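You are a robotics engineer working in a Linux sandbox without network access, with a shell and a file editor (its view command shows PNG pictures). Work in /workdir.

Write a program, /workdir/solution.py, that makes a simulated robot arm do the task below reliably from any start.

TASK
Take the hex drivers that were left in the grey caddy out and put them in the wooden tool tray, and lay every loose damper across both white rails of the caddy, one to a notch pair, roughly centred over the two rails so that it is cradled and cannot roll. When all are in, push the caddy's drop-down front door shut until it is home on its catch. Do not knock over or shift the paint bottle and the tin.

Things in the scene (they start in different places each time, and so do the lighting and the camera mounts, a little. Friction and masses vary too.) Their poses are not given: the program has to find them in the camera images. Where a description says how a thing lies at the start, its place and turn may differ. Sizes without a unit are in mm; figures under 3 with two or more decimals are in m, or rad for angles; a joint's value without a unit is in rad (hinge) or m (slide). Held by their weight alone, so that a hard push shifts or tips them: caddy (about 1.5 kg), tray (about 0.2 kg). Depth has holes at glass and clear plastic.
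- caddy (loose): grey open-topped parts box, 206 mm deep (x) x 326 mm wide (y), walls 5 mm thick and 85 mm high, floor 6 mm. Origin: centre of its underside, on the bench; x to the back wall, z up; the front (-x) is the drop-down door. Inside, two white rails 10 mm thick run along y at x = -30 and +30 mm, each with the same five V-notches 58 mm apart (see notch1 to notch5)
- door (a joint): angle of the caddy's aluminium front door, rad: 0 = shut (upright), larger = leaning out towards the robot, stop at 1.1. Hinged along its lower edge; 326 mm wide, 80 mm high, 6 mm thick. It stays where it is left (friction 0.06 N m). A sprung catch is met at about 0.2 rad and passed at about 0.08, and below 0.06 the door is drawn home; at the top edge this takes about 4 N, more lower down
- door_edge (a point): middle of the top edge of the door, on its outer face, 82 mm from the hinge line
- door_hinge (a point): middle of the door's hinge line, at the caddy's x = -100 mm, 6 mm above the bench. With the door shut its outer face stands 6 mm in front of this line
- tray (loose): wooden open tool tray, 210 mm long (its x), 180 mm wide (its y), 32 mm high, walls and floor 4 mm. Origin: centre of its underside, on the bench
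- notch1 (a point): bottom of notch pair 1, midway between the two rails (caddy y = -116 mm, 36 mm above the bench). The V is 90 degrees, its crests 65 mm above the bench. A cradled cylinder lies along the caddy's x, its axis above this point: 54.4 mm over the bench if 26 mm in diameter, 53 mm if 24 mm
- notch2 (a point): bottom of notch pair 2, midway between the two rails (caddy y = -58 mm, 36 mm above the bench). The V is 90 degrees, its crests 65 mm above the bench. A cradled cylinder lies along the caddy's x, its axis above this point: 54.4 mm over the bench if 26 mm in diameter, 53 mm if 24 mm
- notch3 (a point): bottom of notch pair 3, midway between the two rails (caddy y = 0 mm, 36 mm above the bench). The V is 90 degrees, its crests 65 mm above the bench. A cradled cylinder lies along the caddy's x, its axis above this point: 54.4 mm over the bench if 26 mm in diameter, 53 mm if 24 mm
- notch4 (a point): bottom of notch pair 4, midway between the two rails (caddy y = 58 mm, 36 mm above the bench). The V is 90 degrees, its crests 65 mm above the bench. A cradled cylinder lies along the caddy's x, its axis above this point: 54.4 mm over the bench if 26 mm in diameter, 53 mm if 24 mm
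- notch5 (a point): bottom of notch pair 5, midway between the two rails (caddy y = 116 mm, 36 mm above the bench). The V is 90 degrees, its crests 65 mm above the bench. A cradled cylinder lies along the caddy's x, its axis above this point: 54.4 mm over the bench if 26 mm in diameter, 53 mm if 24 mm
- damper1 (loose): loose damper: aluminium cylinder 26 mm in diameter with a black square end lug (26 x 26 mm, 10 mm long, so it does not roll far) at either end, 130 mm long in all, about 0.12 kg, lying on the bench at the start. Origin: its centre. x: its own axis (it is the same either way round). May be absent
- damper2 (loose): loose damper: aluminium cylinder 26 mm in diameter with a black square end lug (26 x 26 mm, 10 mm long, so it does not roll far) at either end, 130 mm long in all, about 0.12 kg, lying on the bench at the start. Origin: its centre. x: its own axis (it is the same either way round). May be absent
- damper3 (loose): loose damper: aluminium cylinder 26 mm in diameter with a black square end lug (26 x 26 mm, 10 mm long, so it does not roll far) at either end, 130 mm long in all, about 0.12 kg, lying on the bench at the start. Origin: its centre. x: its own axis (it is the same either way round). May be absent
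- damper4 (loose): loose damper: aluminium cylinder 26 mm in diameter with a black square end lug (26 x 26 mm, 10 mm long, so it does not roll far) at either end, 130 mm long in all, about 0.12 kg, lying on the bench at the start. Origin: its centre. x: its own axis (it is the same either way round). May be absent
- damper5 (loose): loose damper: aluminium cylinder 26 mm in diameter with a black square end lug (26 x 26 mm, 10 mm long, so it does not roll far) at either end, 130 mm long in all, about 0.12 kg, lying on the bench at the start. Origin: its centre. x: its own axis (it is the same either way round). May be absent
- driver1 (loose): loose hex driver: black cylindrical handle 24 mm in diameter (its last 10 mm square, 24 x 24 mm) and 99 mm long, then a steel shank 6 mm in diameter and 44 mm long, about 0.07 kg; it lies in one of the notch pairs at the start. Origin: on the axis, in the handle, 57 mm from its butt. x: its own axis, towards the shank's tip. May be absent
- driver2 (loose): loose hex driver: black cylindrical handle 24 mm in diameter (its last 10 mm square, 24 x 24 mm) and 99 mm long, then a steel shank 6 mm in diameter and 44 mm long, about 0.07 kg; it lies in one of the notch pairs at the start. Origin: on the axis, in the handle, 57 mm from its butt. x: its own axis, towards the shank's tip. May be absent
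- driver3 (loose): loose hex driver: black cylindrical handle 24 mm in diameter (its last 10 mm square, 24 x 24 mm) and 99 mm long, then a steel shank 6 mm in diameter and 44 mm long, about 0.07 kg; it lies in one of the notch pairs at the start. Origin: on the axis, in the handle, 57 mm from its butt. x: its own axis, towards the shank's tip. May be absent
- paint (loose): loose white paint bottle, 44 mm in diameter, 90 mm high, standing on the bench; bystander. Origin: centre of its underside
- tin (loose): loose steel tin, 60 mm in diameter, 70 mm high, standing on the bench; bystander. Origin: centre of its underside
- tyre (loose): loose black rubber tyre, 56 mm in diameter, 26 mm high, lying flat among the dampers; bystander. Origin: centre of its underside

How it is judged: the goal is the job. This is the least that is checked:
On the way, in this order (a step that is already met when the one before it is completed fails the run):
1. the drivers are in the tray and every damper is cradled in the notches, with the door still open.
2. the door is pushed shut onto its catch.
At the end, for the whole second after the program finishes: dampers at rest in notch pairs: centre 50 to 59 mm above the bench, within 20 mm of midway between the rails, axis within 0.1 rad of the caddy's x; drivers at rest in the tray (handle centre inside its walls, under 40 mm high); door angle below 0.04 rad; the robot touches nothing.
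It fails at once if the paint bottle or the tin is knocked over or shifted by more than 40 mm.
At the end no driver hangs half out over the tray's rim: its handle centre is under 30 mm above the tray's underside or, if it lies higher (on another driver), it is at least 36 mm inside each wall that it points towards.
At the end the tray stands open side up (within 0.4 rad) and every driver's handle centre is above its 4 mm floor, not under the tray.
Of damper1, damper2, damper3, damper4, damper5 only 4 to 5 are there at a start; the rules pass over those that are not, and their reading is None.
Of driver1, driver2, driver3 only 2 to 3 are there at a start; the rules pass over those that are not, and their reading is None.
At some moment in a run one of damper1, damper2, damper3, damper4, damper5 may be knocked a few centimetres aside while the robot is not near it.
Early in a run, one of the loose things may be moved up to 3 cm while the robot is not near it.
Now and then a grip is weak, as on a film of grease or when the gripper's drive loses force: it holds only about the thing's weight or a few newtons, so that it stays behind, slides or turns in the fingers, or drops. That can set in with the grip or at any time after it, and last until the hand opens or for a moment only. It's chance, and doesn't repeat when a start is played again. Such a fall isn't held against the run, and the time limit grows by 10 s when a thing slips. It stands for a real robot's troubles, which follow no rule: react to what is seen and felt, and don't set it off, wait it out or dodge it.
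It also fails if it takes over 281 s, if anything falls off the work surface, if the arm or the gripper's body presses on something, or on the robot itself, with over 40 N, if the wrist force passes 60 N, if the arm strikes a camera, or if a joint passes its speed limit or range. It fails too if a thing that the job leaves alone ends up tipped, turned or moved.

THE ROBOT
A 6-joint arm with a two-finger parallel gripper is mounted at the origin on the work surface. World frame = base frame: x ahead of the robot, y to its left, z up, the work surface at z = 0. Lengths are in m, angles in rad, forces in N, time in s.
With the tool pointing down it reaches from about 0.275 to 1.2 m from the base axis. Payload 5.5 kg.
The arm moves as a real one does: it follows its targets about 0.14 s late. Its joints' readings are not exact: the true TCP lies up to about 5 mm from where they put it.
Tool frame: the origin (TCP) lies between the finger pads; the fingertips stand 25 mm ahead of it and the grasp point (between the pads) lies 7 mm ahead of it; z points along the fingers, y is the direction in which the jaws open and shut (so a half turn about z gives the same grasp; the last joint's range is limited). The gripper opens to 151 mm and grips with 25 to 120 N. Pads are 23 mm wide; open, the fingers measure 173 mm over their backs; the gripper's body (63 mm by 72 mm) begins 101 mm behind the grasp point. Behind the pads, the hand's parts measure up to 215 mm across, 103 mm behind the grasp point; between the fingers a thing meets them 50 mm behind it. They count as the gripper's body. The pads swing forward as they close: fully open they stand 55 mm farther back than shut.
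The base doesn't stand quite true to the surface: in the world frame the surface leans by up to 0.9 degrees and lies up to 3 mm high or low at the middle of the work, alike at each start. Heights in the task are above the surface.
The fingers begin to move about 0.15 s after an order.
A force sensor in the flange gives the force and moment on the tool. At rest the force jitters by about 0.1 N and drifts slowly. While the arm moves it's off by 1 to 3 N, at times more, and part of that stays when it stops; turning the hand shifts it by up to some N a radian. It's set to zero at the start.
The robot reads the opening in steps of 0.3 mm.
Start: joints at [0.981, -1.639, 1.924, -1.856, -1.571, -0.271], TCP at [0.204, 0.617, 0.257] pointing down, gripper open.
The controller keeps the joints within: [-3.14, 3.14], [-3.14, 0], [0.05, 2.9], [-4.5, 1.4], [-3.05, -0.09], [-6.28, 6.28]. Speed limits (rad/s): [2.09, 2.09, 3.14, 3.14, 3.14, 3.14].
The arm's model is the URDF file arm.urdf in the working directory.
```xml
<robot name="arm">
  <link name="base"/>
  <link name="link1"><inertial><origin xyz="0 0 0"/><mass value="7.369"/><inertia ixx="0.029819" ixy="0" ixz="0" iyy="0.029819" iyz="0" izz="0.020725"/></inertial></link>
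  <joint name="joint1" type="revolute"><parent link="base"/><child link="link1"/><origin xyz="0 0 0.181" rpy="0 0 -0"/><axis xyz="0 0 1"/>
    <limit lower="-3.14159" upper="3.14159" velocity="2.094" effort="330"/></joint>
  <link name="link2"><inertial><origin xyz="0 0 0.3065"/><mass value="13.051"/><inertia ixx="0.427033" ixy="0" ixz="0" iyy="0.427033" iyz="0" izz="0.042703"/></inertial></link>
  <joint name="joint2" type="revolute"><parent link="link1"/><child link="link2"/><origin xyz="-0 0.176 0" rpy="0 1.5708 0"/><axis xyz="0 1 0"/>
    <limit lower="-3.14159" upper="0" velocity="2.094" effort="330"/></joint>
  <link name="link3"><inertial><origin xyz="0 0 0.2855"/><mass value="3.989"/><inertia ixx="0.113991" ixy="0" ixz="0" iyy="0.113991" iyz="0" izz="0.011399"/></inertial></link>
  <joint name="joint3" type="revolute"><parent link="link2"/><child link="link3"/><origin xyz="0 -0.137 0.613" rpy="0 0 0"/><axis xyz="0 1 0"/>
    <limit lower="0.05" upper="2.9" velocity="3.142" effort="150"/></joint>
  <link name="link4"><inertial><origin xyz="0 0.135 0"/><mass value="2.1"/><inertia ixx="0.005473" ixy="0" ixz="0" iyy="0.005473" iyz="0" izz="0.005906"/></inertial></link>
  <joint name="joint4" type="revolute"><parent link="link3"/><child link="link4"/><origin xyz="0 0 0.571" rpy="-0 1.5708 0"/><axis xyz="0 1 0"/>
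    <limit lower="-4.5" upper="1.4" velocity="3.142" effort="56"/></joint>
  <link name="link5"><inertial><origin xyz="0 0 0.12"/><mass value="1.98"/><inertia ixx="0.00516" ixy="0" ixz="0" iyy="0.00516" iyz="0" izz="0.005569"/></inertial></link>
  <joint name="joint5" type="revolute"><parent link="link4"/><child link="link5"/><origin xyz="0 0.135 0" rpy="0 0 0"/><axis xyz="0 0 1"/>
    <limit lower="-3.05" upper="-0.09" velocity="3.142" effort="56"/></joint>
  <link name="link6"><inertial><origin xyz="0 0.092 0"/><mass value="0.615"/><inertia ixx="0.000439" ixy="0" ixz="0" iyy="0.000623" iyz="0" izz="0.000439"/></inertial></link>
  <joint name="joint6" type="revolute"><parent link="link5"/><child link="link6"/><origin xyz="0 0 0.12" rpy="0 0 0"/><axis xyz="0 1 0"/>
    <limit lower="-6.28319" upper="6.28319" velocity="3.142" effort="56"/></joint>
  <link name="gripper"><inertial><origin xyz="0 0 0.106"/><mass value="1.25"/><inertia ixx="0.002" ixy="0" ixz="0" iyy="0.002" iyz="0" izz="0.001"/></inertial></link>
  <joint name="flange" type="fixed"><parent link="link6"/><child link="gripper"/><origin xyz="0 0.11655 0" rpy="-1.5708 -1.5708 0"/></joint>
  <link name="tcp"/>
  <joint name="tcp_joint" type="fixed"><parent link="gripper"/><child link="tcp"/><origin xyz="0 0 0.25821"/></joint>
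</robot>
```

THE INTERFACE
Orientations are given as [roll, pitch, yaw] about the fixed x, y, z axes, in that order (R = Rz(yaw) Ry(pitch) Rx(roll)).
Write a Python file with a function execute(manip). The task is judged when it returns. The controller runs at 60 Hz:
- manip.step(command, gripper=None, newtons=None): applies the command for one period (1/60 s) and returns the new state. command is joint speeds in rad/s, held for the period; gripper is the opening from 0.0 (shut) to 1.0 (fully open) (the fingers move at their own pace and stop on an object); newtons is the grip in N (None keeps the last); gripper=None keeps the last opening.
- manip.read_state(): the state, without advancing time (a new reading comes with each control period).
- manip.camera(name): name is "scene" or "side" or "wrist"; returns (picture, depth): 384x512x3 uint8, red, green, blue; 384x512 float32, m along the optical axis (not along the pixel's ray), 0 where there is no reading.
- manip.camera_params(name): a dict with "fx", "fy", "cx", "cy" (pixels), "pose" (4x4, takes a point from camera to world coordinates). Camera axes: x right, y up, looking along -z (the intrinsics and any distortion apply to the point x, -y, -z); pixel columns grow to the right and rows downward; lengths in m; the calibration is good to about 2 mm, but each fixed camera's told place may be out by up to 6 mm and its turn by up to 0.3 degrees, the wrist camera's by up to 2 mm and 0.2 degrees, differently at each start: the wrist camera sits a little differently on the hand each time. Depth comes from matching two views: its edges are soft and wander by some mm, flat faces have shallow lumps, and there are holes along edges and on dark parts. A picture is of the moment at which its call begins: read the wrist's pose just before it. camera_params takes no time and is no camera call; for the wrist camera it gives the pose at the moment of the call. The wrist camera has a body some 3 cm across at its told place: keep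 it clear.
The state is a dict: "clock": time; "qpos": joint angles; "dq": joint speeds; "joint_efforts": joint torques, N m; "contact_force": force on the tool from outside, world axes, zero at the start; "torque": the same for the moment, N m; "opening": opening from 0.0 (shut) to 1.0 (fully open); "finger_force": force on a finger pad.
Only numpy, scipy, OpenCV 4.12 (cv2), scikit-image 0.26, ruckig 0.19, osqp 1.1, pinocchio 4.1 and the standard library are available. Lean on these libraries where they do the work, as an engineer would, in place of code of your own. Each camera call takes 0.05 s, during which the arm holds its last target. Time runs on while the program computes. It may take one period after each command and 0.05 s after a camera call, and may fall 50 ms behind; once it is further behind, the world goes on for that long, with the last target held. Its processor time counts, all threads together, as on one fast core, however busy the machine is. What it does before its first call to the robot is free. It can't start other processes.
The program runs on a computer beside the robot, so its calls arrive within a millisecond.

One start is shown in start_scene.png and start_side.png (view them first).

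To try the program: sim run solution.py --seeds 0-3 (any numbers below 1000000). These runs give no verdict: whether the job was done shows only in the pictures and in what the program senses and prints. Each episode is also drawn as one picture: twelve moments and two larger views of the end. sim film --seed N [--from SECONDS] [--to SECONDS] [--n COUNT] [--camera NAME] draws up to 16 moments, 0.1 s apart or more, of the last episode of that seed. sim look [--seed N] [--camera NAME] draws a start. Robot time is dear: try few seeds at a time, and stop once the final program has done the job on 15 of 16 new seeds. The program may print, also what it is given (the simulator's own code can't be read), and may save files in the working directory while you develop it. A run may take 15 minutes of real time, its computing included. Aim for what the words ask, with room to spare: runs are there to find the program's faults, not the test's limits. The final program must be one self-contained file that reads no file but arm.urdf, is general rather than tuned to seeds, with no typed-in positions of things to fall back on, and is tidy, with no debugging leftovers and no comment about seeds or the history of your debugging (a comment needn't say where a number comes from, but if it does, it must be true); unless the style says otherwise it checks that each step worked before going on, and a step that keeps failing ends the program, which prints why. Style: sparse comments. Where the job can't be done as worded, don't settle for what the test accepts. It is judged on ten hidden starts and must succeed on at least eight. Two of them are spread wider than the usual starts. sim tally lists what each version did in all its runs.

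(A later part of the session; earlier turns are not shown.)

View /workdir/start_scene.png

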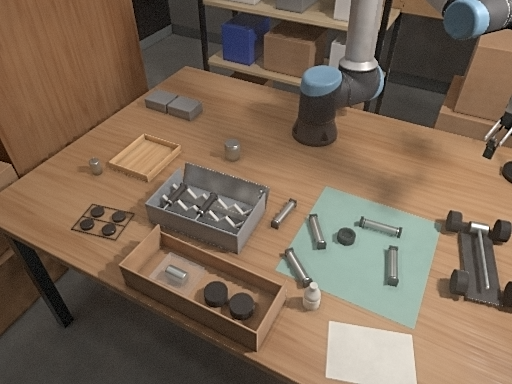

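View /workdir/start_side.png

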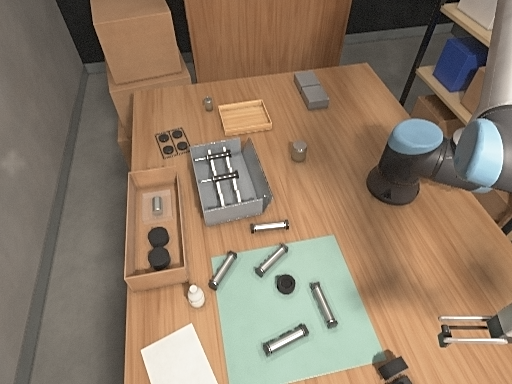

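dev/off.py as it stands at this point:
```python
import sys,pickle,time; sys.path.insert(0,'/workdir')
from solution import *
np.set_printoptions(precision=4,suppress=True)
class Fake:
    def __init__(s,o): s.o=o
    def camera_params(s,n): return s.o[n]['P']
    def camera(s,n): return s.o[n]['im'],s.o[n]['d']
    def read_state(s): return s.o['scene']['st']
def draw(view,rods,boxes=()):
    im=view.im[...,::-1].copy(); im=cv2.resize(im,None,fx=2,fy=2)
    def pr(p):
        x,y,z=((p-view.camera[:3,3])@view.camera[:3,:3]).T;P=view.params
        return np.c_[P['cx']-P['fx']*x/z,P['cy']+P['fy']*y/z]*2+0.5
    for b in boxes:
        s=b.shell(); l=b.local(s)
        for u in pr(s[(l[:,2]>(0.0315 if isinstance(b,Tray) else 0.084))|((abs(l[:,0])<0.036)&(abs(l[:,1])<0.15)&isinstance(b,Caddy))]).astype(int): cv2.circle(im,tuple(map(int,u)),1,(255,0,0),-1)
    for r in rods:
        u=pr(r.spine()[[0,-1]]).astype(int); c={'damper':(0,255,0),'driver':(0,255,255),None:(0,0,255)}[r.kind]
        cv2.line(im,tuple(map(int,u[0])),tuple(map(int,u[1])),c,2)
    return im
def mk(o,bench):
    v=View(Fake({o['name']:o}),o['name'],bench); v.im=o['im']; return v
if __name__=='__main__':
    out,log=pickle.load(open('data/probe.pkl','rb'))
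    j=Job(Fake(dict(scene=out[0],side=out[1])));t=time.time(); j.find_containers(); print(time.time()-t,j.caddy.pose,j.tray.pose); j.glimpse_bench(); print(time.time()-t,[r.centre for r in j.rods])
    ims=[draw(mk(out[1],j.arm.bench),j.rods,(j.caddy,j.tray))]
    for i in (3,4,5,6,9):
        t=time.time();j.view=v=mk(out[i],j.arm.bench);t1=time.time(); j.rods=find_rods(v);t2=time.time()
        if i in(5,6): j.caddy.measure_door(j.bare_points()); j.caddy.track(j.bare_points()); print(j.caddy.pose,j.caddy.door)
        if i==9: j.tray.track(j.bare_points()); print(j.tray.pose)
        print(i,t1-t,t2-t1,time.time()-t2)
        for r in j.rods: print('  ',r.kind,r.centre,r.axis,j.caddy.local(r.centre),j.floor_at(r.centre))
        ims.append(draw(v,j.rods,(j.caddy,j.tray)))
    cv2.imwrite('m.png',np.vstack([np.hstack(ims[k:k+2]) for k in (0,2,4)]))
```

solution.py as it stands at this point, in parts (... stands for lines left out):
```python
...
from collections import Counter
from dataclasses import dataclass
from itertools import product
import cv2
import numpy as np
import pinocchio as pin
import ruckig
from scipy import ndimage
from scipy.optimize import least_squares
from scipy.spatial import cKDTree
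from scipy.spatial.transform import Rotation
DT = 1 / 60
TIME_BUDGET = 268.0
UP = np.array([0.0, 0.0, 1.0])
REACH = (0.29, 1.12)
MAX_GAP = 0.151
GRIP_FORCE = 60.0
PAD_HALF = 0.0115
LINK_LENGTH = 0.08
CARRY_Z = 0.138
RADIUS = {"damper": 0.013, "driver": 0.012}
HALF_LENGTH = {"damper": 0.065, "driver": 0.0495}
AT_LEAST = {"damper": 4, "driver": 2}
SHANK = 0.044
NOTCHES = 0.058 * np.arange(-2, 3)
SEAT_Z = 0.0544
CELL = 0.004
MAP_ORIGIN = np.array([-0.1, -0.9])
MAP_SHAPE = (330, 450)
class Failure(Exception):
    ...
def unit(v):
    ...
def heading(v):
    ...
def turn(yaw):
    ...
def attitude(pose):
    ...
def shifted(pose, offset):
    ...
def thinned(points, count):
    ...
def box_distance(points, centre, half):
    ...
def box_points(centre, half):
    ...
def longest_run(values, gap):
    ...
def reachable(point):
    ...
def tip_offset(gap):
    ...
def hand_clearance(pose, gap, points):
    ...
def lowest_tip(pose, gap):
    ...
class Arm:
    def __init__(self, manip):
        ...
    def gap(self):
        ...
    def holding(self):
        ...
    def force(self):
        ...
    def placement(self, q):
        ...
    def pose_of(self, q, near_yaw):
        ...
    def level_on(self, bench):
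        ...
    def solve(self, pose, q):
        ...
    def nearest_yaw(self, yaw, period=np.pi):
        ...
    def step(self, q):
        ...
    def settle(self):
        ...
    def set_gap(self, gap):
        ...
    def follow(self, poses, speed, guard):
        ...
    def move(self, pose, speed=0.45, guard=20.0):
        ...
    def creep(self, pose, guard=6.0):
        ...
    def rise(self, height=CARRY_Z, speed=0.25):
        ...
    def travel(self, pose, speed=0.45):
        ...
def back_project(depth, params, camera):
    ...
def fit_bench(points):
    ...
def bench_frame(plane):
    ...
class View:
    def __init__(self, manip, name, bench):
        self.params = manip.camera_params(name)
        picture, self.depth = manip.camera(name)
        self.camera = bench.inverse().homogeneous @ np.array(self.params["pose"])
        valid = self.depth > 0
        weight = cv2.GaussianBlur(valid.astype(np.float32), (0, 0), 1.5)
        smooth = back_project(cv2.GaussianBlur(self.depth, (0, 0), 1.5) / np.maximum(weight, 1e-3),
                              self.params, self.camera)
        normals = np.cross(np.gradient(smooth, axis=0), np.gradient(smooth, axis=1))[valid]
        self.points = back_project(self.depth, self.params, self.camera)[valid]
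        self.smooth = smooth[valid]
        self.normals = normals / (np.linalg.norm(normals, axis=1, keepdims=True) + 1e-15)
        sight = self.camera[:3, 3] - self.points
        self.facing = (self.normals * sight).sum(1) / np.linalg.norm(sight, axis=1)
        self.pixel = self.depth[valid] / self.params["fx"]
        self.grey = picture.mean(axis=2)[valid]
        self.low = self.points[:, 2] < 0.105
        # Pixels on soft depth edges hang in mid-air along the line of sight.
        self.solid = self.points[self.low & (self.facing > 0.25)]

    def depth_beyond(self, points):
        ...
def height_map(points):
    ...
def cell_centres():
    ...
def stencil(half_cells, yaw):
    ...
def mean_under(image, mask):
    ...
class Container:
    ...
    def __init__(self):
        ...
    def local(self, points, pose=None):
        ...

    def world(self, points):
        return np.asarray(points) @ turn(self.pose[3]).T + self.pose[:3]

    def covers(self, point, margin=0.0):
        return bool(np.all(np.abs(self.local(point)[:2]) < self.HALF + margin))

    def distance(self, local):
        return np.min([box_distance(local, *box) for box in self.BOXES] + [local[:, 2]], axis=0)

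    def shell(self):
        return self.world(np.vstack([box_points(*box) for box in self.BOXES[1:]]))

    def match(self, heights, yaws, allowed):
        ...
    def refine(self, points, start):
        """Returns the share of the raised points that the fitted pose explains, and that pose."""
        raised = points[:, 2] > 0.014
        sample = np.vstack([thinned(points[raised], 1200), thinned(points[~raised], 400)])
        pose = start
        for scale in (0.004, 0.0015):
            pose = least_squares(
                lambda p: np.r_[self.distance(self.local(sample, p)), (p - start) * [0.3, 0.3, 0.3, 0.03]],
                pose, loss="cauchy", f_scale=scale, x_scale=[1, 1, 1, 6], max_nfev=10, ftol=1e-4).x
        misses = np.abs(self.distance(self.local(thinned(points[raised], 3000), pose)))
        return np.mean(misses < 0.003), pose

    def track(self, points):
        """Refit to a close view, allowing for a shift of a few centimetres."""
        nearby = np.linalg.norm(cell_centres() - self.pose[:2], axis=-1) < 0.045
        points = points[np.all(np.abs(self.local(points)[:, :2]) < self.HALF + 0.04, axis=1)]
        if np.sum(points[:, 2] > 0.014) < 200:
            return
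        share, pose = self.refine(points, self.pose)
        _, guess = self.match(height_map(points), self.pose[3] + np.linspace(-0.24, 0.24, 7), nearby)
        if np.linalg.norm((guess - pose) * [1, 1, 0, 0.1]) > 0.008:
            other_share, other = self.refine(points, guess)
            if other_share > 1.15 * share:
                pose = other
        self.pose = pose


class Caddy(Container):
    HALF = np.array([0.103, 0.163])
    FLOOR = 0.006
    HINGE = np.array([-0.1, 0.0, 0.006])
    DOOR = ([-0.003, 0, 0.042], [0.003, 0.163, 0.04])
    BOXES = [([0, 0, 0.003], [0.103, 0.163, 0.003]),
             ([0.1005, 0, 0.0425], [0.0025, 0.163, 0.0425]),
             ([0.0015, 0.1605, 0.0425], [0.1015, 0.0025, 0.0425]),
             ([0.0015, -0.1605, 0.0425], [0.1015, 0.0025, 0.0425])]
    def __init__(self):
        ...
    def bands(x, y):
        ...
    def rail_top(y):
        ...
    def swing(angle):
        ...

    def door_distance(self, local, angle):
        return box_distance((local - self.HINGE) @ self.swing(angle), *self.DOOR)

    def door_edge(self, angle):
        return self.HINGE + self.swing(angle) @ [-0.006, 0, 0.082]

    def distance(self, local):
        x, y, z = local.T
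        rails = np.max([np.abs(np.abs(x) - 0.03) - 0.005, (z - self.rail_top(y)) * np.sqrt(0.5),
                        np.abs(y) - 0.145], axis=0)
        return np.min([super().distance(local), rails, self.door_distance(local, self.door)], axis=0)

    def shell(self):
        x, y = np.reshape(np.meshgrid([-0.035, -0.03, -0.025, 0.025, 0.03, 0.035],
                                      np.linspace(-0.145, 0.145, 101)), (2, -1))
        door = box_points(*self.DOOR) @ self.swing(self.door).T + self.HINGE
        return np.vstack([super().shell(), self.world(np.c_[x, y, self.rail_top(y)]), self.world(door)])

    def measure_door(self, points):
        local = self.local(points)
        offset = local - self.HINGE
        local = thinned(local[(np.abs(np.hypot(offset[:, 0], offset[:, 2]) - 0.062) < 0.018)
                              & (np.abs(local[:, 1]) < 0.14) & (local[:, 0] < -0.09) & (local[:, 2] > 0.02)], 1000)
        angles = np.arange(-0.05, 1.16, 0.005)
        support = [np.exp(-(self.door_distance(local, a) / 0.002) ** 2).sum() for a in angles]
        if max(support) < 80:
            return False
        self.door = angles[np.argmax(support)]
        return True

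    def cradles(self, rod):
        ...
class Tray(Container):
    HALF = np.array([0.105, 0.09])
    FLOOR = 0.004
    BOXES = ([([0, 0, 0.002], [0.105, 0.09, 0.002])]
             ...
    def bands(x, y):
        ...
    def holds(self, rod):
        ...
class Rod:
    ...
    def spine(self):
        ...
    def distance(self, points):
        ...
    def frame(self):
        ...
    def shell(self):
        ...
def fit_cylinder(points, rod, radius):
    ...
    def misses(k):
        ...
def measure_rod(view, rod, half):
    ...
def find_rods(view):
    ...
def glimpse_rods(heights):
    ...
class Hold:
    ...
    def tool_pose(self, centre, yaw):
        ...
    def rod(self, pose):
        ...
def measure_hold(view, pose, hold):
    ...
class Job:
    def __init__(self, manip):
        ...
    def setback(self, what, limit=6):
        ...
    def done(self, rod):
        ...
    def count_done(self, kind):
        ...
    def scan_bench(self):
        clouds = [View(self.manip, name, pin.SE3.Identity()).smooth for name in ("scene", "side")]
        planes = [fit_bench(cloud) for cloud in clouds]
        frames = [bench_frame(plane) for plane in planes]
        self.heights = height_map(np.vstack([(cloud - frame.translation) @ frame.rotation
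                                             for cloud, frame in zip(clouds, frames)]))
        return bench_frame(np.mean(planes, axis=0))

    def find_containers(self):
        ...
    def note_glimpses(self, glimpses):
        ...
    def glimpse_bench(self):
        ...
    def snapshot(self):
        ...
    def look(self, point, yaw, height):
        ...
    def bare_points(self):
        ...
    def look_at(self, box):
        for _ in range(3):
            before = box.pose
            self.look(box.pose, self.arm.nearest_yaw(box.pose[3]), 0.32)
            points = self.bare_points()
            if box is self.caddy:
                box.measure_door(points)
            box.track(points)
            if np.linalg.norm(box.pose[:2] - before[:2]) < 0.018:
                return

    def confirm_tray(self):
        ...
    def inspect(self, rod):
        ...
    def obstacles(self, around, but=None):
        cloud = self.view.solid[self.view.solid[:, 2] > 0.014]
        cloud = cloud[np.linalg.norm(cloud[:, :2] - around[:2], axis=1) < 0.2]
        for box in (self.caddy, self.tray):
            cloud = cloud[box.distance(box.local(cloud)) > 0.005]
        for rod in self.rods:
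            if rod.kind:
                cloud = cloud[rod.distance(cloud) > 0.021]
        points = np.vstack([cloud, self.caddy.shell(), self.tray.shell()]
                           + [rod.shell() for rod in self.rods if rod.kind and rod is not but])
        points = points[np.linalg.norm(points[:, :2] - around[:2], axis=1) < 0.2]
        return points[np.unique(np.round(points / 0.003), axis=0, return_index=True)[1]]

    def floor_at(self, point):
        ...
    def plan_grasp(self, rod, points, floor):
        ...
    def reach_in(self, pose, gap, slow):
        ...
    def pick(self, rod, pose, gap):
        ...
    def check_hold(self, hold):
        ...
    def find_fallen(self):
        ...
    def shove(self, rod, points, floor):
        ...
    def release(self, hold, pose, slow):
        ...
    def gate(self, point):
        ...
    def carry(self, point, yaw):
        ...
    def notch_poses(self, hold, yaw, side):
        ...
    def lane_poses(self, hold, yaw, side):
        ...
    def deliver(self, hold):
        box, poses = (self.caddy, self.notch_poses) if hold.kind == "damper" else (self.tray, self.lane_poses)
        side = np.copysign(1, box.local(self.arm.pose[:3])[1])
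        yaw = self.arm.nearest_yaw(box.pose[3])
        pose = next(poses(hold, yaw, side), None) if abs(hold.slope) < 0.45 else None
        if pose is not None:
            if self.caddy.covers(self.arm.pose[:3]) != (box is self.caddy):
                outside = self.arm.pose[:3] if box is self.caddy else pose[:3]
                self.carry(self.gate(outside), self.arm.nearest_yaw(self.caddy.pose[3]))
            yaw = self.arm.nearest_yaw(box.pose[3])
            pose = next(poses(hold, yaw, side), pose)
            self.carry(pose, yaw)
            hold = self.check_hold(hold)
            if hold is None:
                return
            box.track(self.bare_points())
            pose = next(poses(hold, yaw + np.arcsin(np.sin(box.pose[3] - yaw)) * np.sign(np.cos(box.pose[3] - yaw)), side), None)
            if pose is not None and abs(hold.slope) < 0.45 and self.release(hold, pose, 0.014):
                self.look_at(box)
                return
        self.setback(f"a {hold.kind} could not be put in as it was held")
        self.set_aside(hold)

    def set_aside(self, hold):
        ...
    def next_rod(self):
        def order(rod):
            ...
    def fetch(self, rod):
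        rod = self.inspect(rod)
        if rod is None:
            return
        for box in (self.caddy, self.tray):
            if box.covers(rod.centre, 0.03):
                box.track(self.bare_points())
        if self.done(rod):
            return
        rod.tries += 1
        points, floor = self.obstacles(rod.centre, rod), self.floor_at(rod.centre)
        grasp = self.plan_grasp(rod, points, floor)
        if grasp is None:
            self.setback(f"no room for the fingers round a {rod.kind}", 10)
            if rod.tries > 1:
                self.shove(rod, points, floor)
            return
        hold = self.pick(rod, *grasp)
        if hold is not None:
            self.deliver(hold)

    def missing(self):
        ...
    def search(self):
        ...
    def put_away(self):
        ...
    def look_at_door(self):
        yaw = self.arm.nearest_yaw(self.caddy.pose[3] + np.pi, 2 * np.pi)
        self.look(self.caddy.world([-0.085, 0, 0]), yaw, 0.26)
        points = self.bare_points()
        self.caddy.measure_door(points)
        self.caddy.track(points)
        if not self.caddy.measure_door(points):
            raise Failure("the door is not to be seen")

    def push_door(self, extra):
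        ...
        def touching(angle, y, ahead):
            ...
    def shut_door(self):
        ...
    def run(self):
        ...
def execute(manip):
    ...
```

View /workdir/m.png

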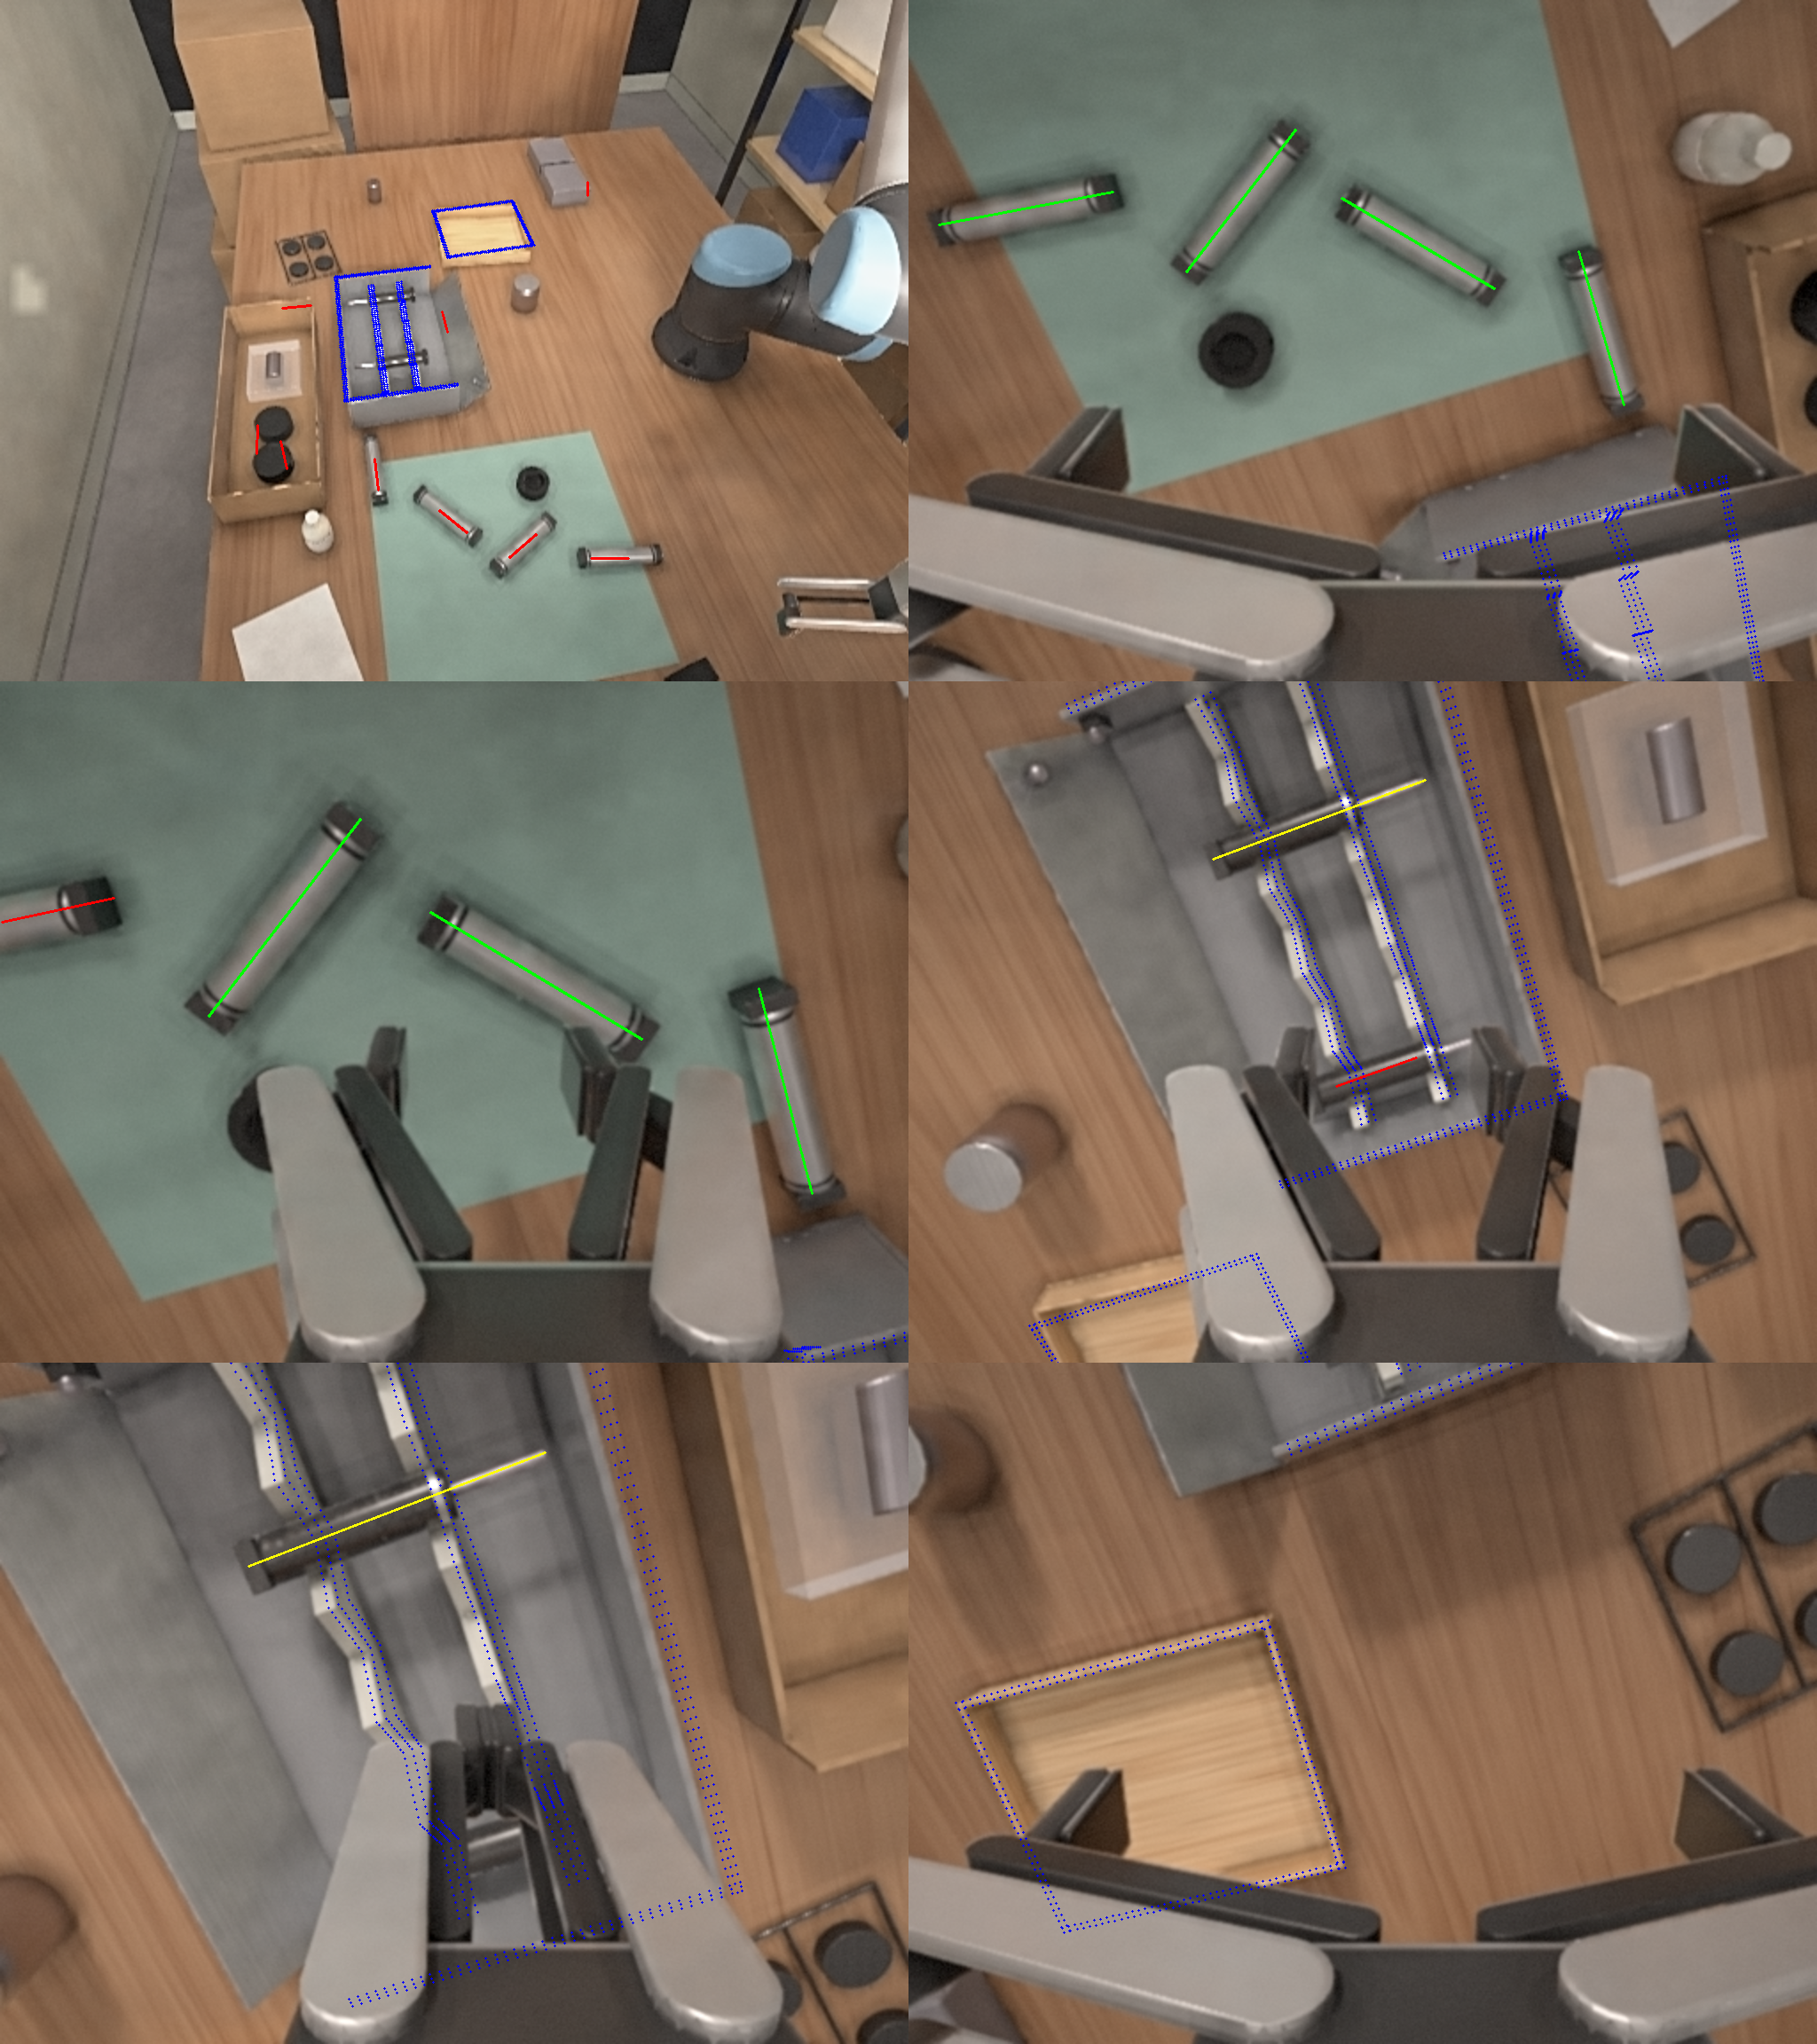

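```bash
cd /workdir; cat > dev/t2.py <<'E'
exec(open('dev/off.py').read().split("if __name__")[0])
out,log=pickle.load(open('data/probe.pkl','rb'))
j=Job(Fake(dict(scene=out[0],side=out[1])));j.find_containers()
ims=[]
for i in (5,6):
    j.view=v=mk(out[i],j.arm.bench); j.rods=find_rods(v); j.caddy.measure_door(j.bare_points()); j.caddy.track(j.bare_points())
    l=j.caddy.local(j.bare_points()); l=l[abs(l[:,1])<0.14]
    im=np.full((500,1500,3),255,np.uint8)
    def px(l): return np.clip(440-l[:,2]*4000,0,499).astype(int),np.clip(l[:,0]*4000+800,0,1499).astype(int)
    im[px(l)]=0
    s=j.caddy.local(j.caddy.shell()); s=s[abs(s[:,1])<0.14]
    for r,c in zip(*px(s)): cv2.circle(im,(int(c),int(r)),1,(0,0,255),-1)
    ims.append(im)
h=cv2.applyColorMap(np.clip(np.nan_to_num(j.heights,nan=-1)/0.06*255+30,0,255).astype(np.uint8),cv2.COLORMAP_TURBO)
ims.append(cv2.resize(h,(1500,1100),interpolation=0))
cv2.imwrite('m.png',np.vstack(ims))
E
python dev/t2.py
```

View /workdir/m.png

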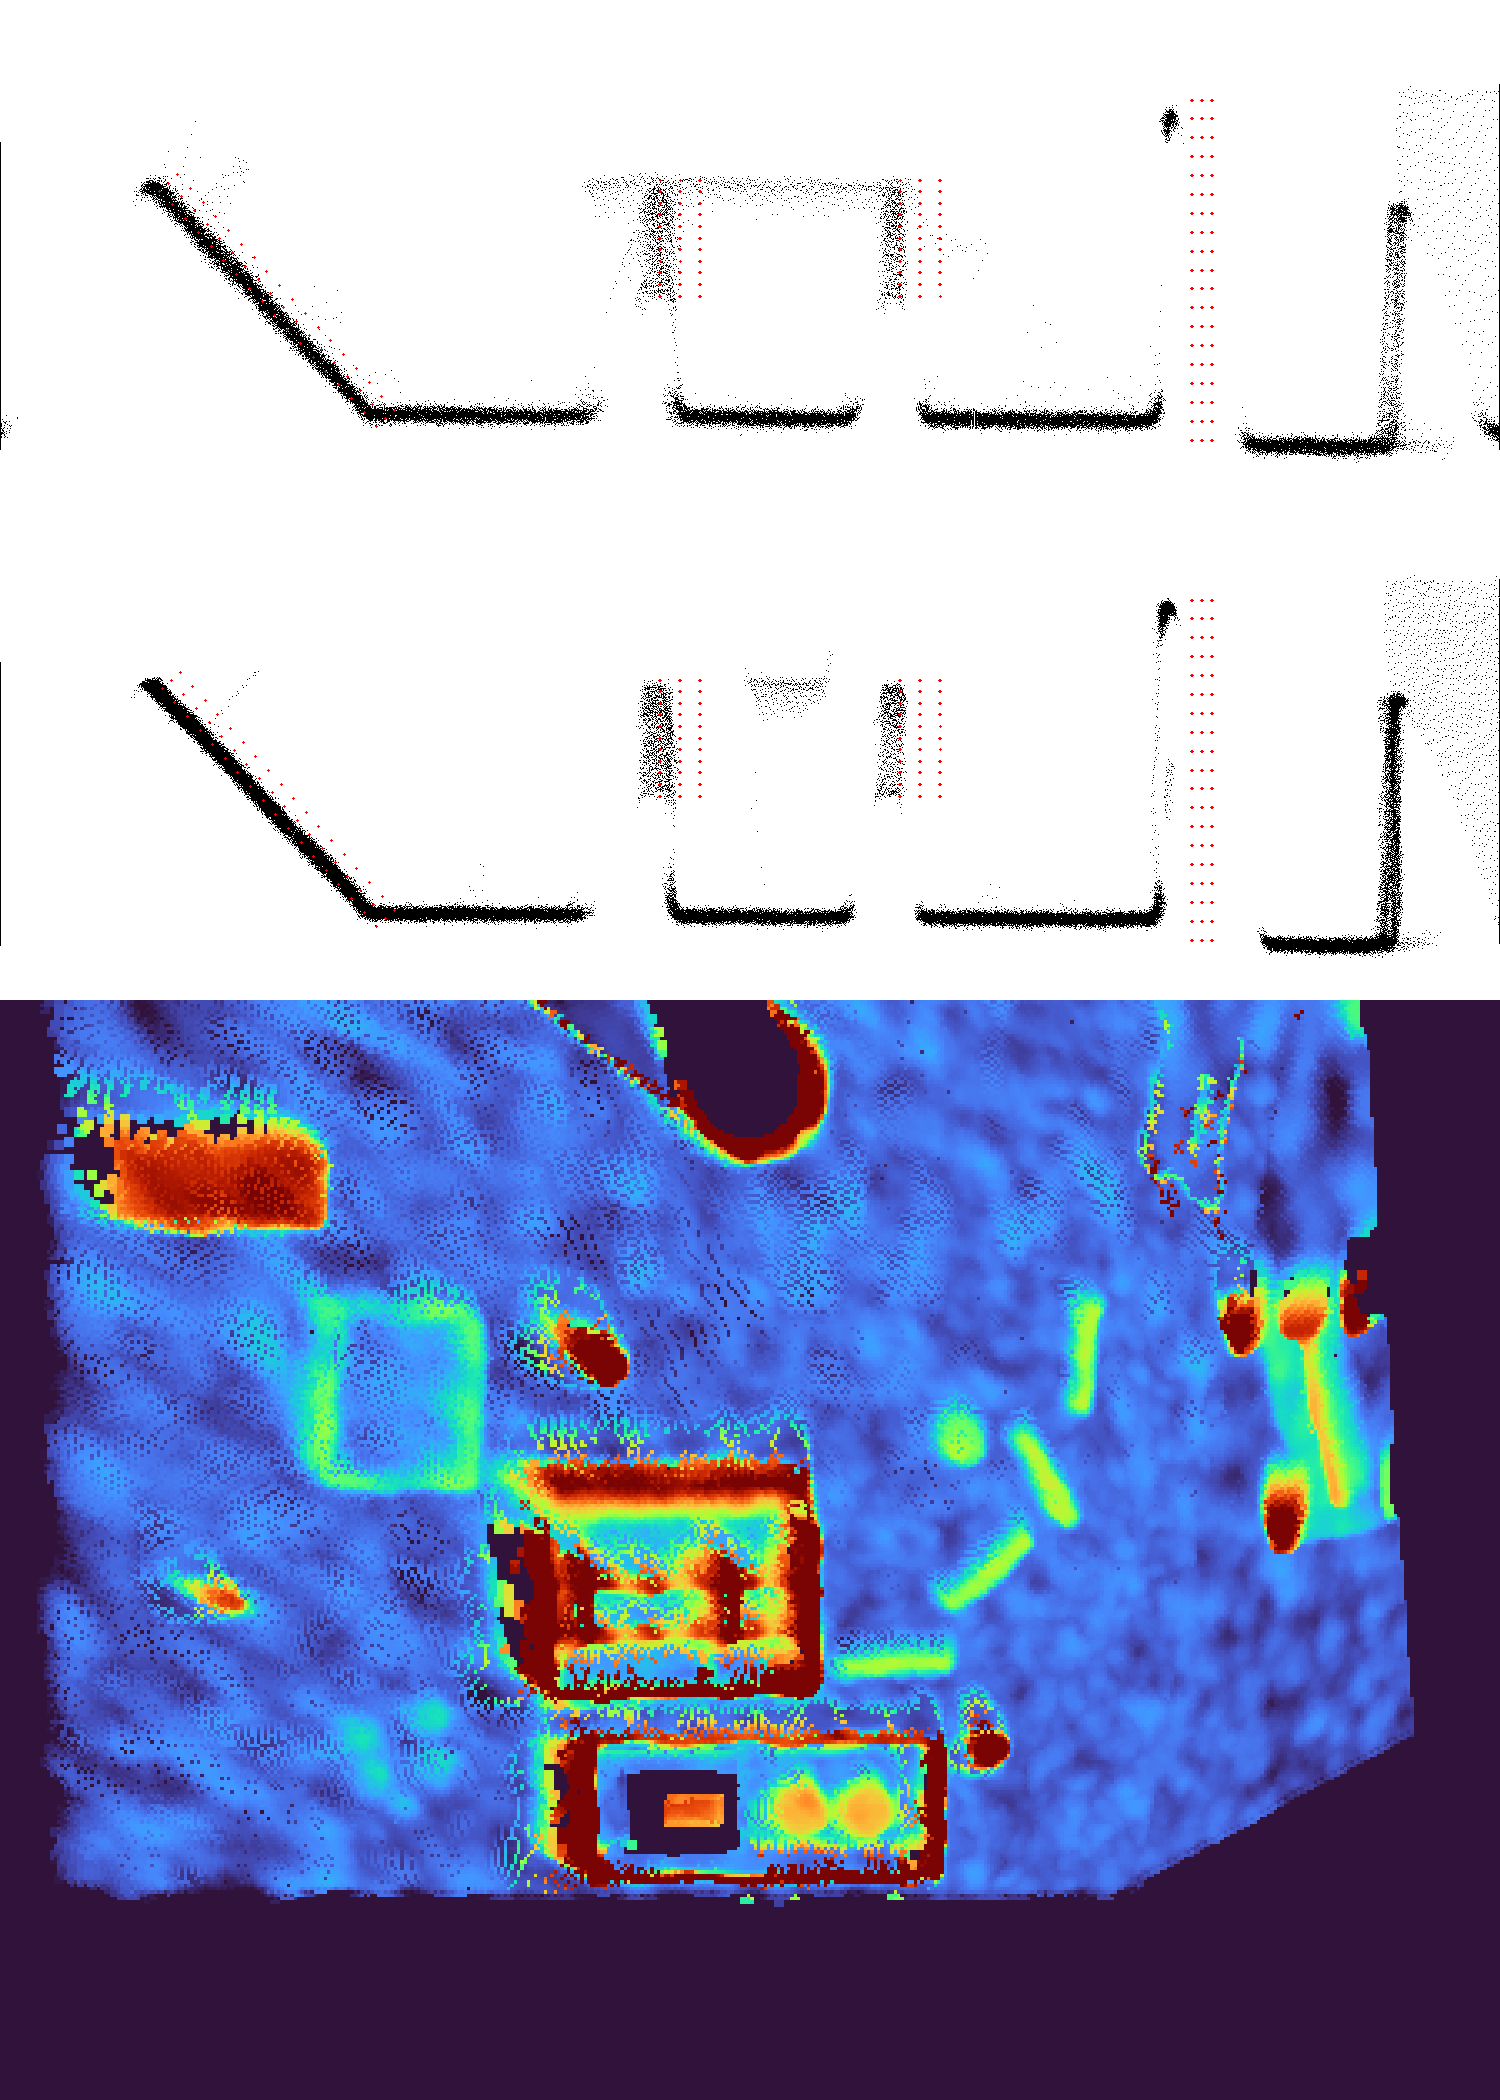

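```bash
cd /workdir; python - <<'E'
s=open('solution.py').read()
def rep(a,b):
    global s
    assert s.count(a)==1,a
    s=s.replace(a,b)
rep('''    def distance(self, local):
        return np.min([box_distance(local, *box) for box in self.BOXES] + [local[:, 2]], axis=0)
''','''    def wall_distance(self, local):
        return np.min([box_distance(local, *box) for box in self.BOXES[1:]], axis=0)

    def distance(self, local):
        """Soft edges put points on thin walls inside them, so that counts as on them."""
        ground = np.minimum(box_distance(local, *self.BOXES[0]), local[:, 2])
        return np.minimum(np.abs(ground), np.maximum(self.wall_distance(local), 0))

    def fixed_part(self, local):
        return np.all(np.abs(local[:, :2]) < self.HALF + 0.04, axis=1)
''')
rep("misses = np.abs(self.distance(self.local(thinned(points[raised], 3000), pose)))","misses = self.distance(self.local(thinned(points[raised], 3000), pose))")
rep("points = points[np.all(np.abs(self.local(points)[:, :2]) < self.HALF + 0.04, axis=1)]","points = points[self.fixed_part(self.local(points))]")
rep('''    def distance(self, local):
        x, y, z = local.T''','''    def fixed_part(self, local):
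        return super().fixed_part(local) & (local[:, 0] > -0.08)

    def wall_distance(self, local):
        x, y, z = local.T''')
rep("return np.min([super().distance(local), rails, self.door_distance(local, self.door)], axis=0)","return np.minimum(super().wall_distance(local), rails)")
rep('''    def measure_door(self, points):
        local = self.local(points)
''','''    def measure_door(self, view):
        local = self.local(view.solid)
''')
rep('''        angles = np.arange(-0.05, 1.16, 0.005)
        support = [np.exp(-(self.door_distance(local, a) / 0.002) ** 2).sum() for a in angles]
''','''        eye = self.local(view.camera[:3, 3]) - self.HINGE
        angles, support = np.arange(-0.05, 1.16, 0.005), []
        for angle in angles:
            seen_face = np.interp((eye @ self.swing(angle))[0], [-0.04, 0.04], [-0.006, 0.0])
            support.append(np.exp(-((((local - self.HINGE) @ self.swing(angle))[:, 0] - seen_face) / 0.003) ** 2).sum())
''')
rep('''            points = self.bare_points()
            if box is self.caddy:
                box.measure_door(points)
            box.track(points)
''','''            box.track(self.bare_points())
            if box is self.caddy:
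                box.measure_door(self.view)
''')
rep('''        points = self.bare_points()
        self.caddy.measure_door(points)
        self.caddy.track(points)
        if not self.caddy.measure_door(points):''','''        self.caddy.track(self.bare_points())
        if not self.caddy.measure_door(self.view):''')
rep('''            cloud = cloud[box.distance(box.local(cloud)) > 0.005]
''','''            cloud = cloud[box.distance(box.local(cloud)) > 0.005]
        cloud = cloud[self.caddy.door_distance(self.caddy.local(cloud), self.caddy.door) > 0.005]
''')
rep('View(self.manip, name, pin.SE3.Identity()).smooth','View(self.manip, name, pin.SE3.Identity()).solid')
rep("        self.grey = picture.mean(axis=2)[valid]\n","")
rep("picture, self.depth = manip.camera(name)","self.depth = manip.camera(name)[1]")
open('solution.py','w').write(s)
E
sed -i 's/j.caddy.measure_door(j.bare_points()); j.caddy.track(j.bare_points())/j.caddy.track(j.bare_points()); j.caddy.measure_door(j.view)/' dev/t2.py dev/off.py
cat >> dev/t2.py <<'E'
print(j.caddy.pose,j.caddy.door)
level=np.clip(np.nan_to_num(j.heights,nan=0.005),0,0.06);C=cell_centres()
for r in glimpse_rods(j.heights):
    d=C-r.centre[:2]; x=d@r.axis[:2]; y=d@[-r.axis[1],r.axis[0]]
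    print(r.centre,[int(1000*level[(abs(x-m)<.017)&(abs(y)<.009)].mean()) for m in(-.032,0,.032)],[int(1000*level[(abs(x)<.045)&(abs(y-m)<.006)].mean()) for m in(-.028,.028)])
E
python dev/t2.py
```

View /workdir/m.png

```text
[ 0.6243 -0.0807  0.0005  0.027 ] 0.7499999999999996
[0.694 0.194 0.013] [23, 22, 23] [0, 3]
[0.474 0.358 0.013] [25, 26, 25] [4, 2]
[0.578 0.298 0.013] [22, 24, 25] [1, 4]
[0.342 0.402 0.013] [23, 23, 23] [1, 3]
[0.31  0.406 0.013] [23, 25, 24] [2, 5]
[0.89  0.114 0.013] [29, 26, 31] [4, 30]
[ 0.398 -0.506  0.013] [20, 21, 21] [12, 3]
[ 0.342 -0.33   0.013] [17, 17, 17] [1, 9]
[ 0.31  -0.334  0.013] [16, 19, 16] [10, 0]
[0.894 0.082 0.013] [29, 23, 23] [3, 32]
[ 0.37  -0.33   0.013] [17, 16, 18] [10, 1]
[ 0.41  -0.334  0.013] [18, 19, 19] [9, 2]
[ 0.474 -0.478  0.013] [16, 16, 16] [1, 8]
[ 0.482 -0.434  0.013] [14, 15, 14] [0, 5]
[ 0.474 -0.354  0.013] [15, 20, 16] [2, 11]
[0.854 0.122 0.013] [24, 28, 25] [30, 6]
[ 0.27  -0.478  0.013] [17, 14, 13] [7, 1]
[0.37  0.634 0.013] [13, 13, 12] [0, 19]
[0.854 0.082 0.013] [28, 26, 26] [30, 8]
[0.374 0.702 0.013] [17, 15, 14] [29, 2]
[ 0.518 -0.182  0.013] [25, 25, 28] [11, 50]
[ 0.518 -0.142  0.013] [24, 25, 23] [9, 52]
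```

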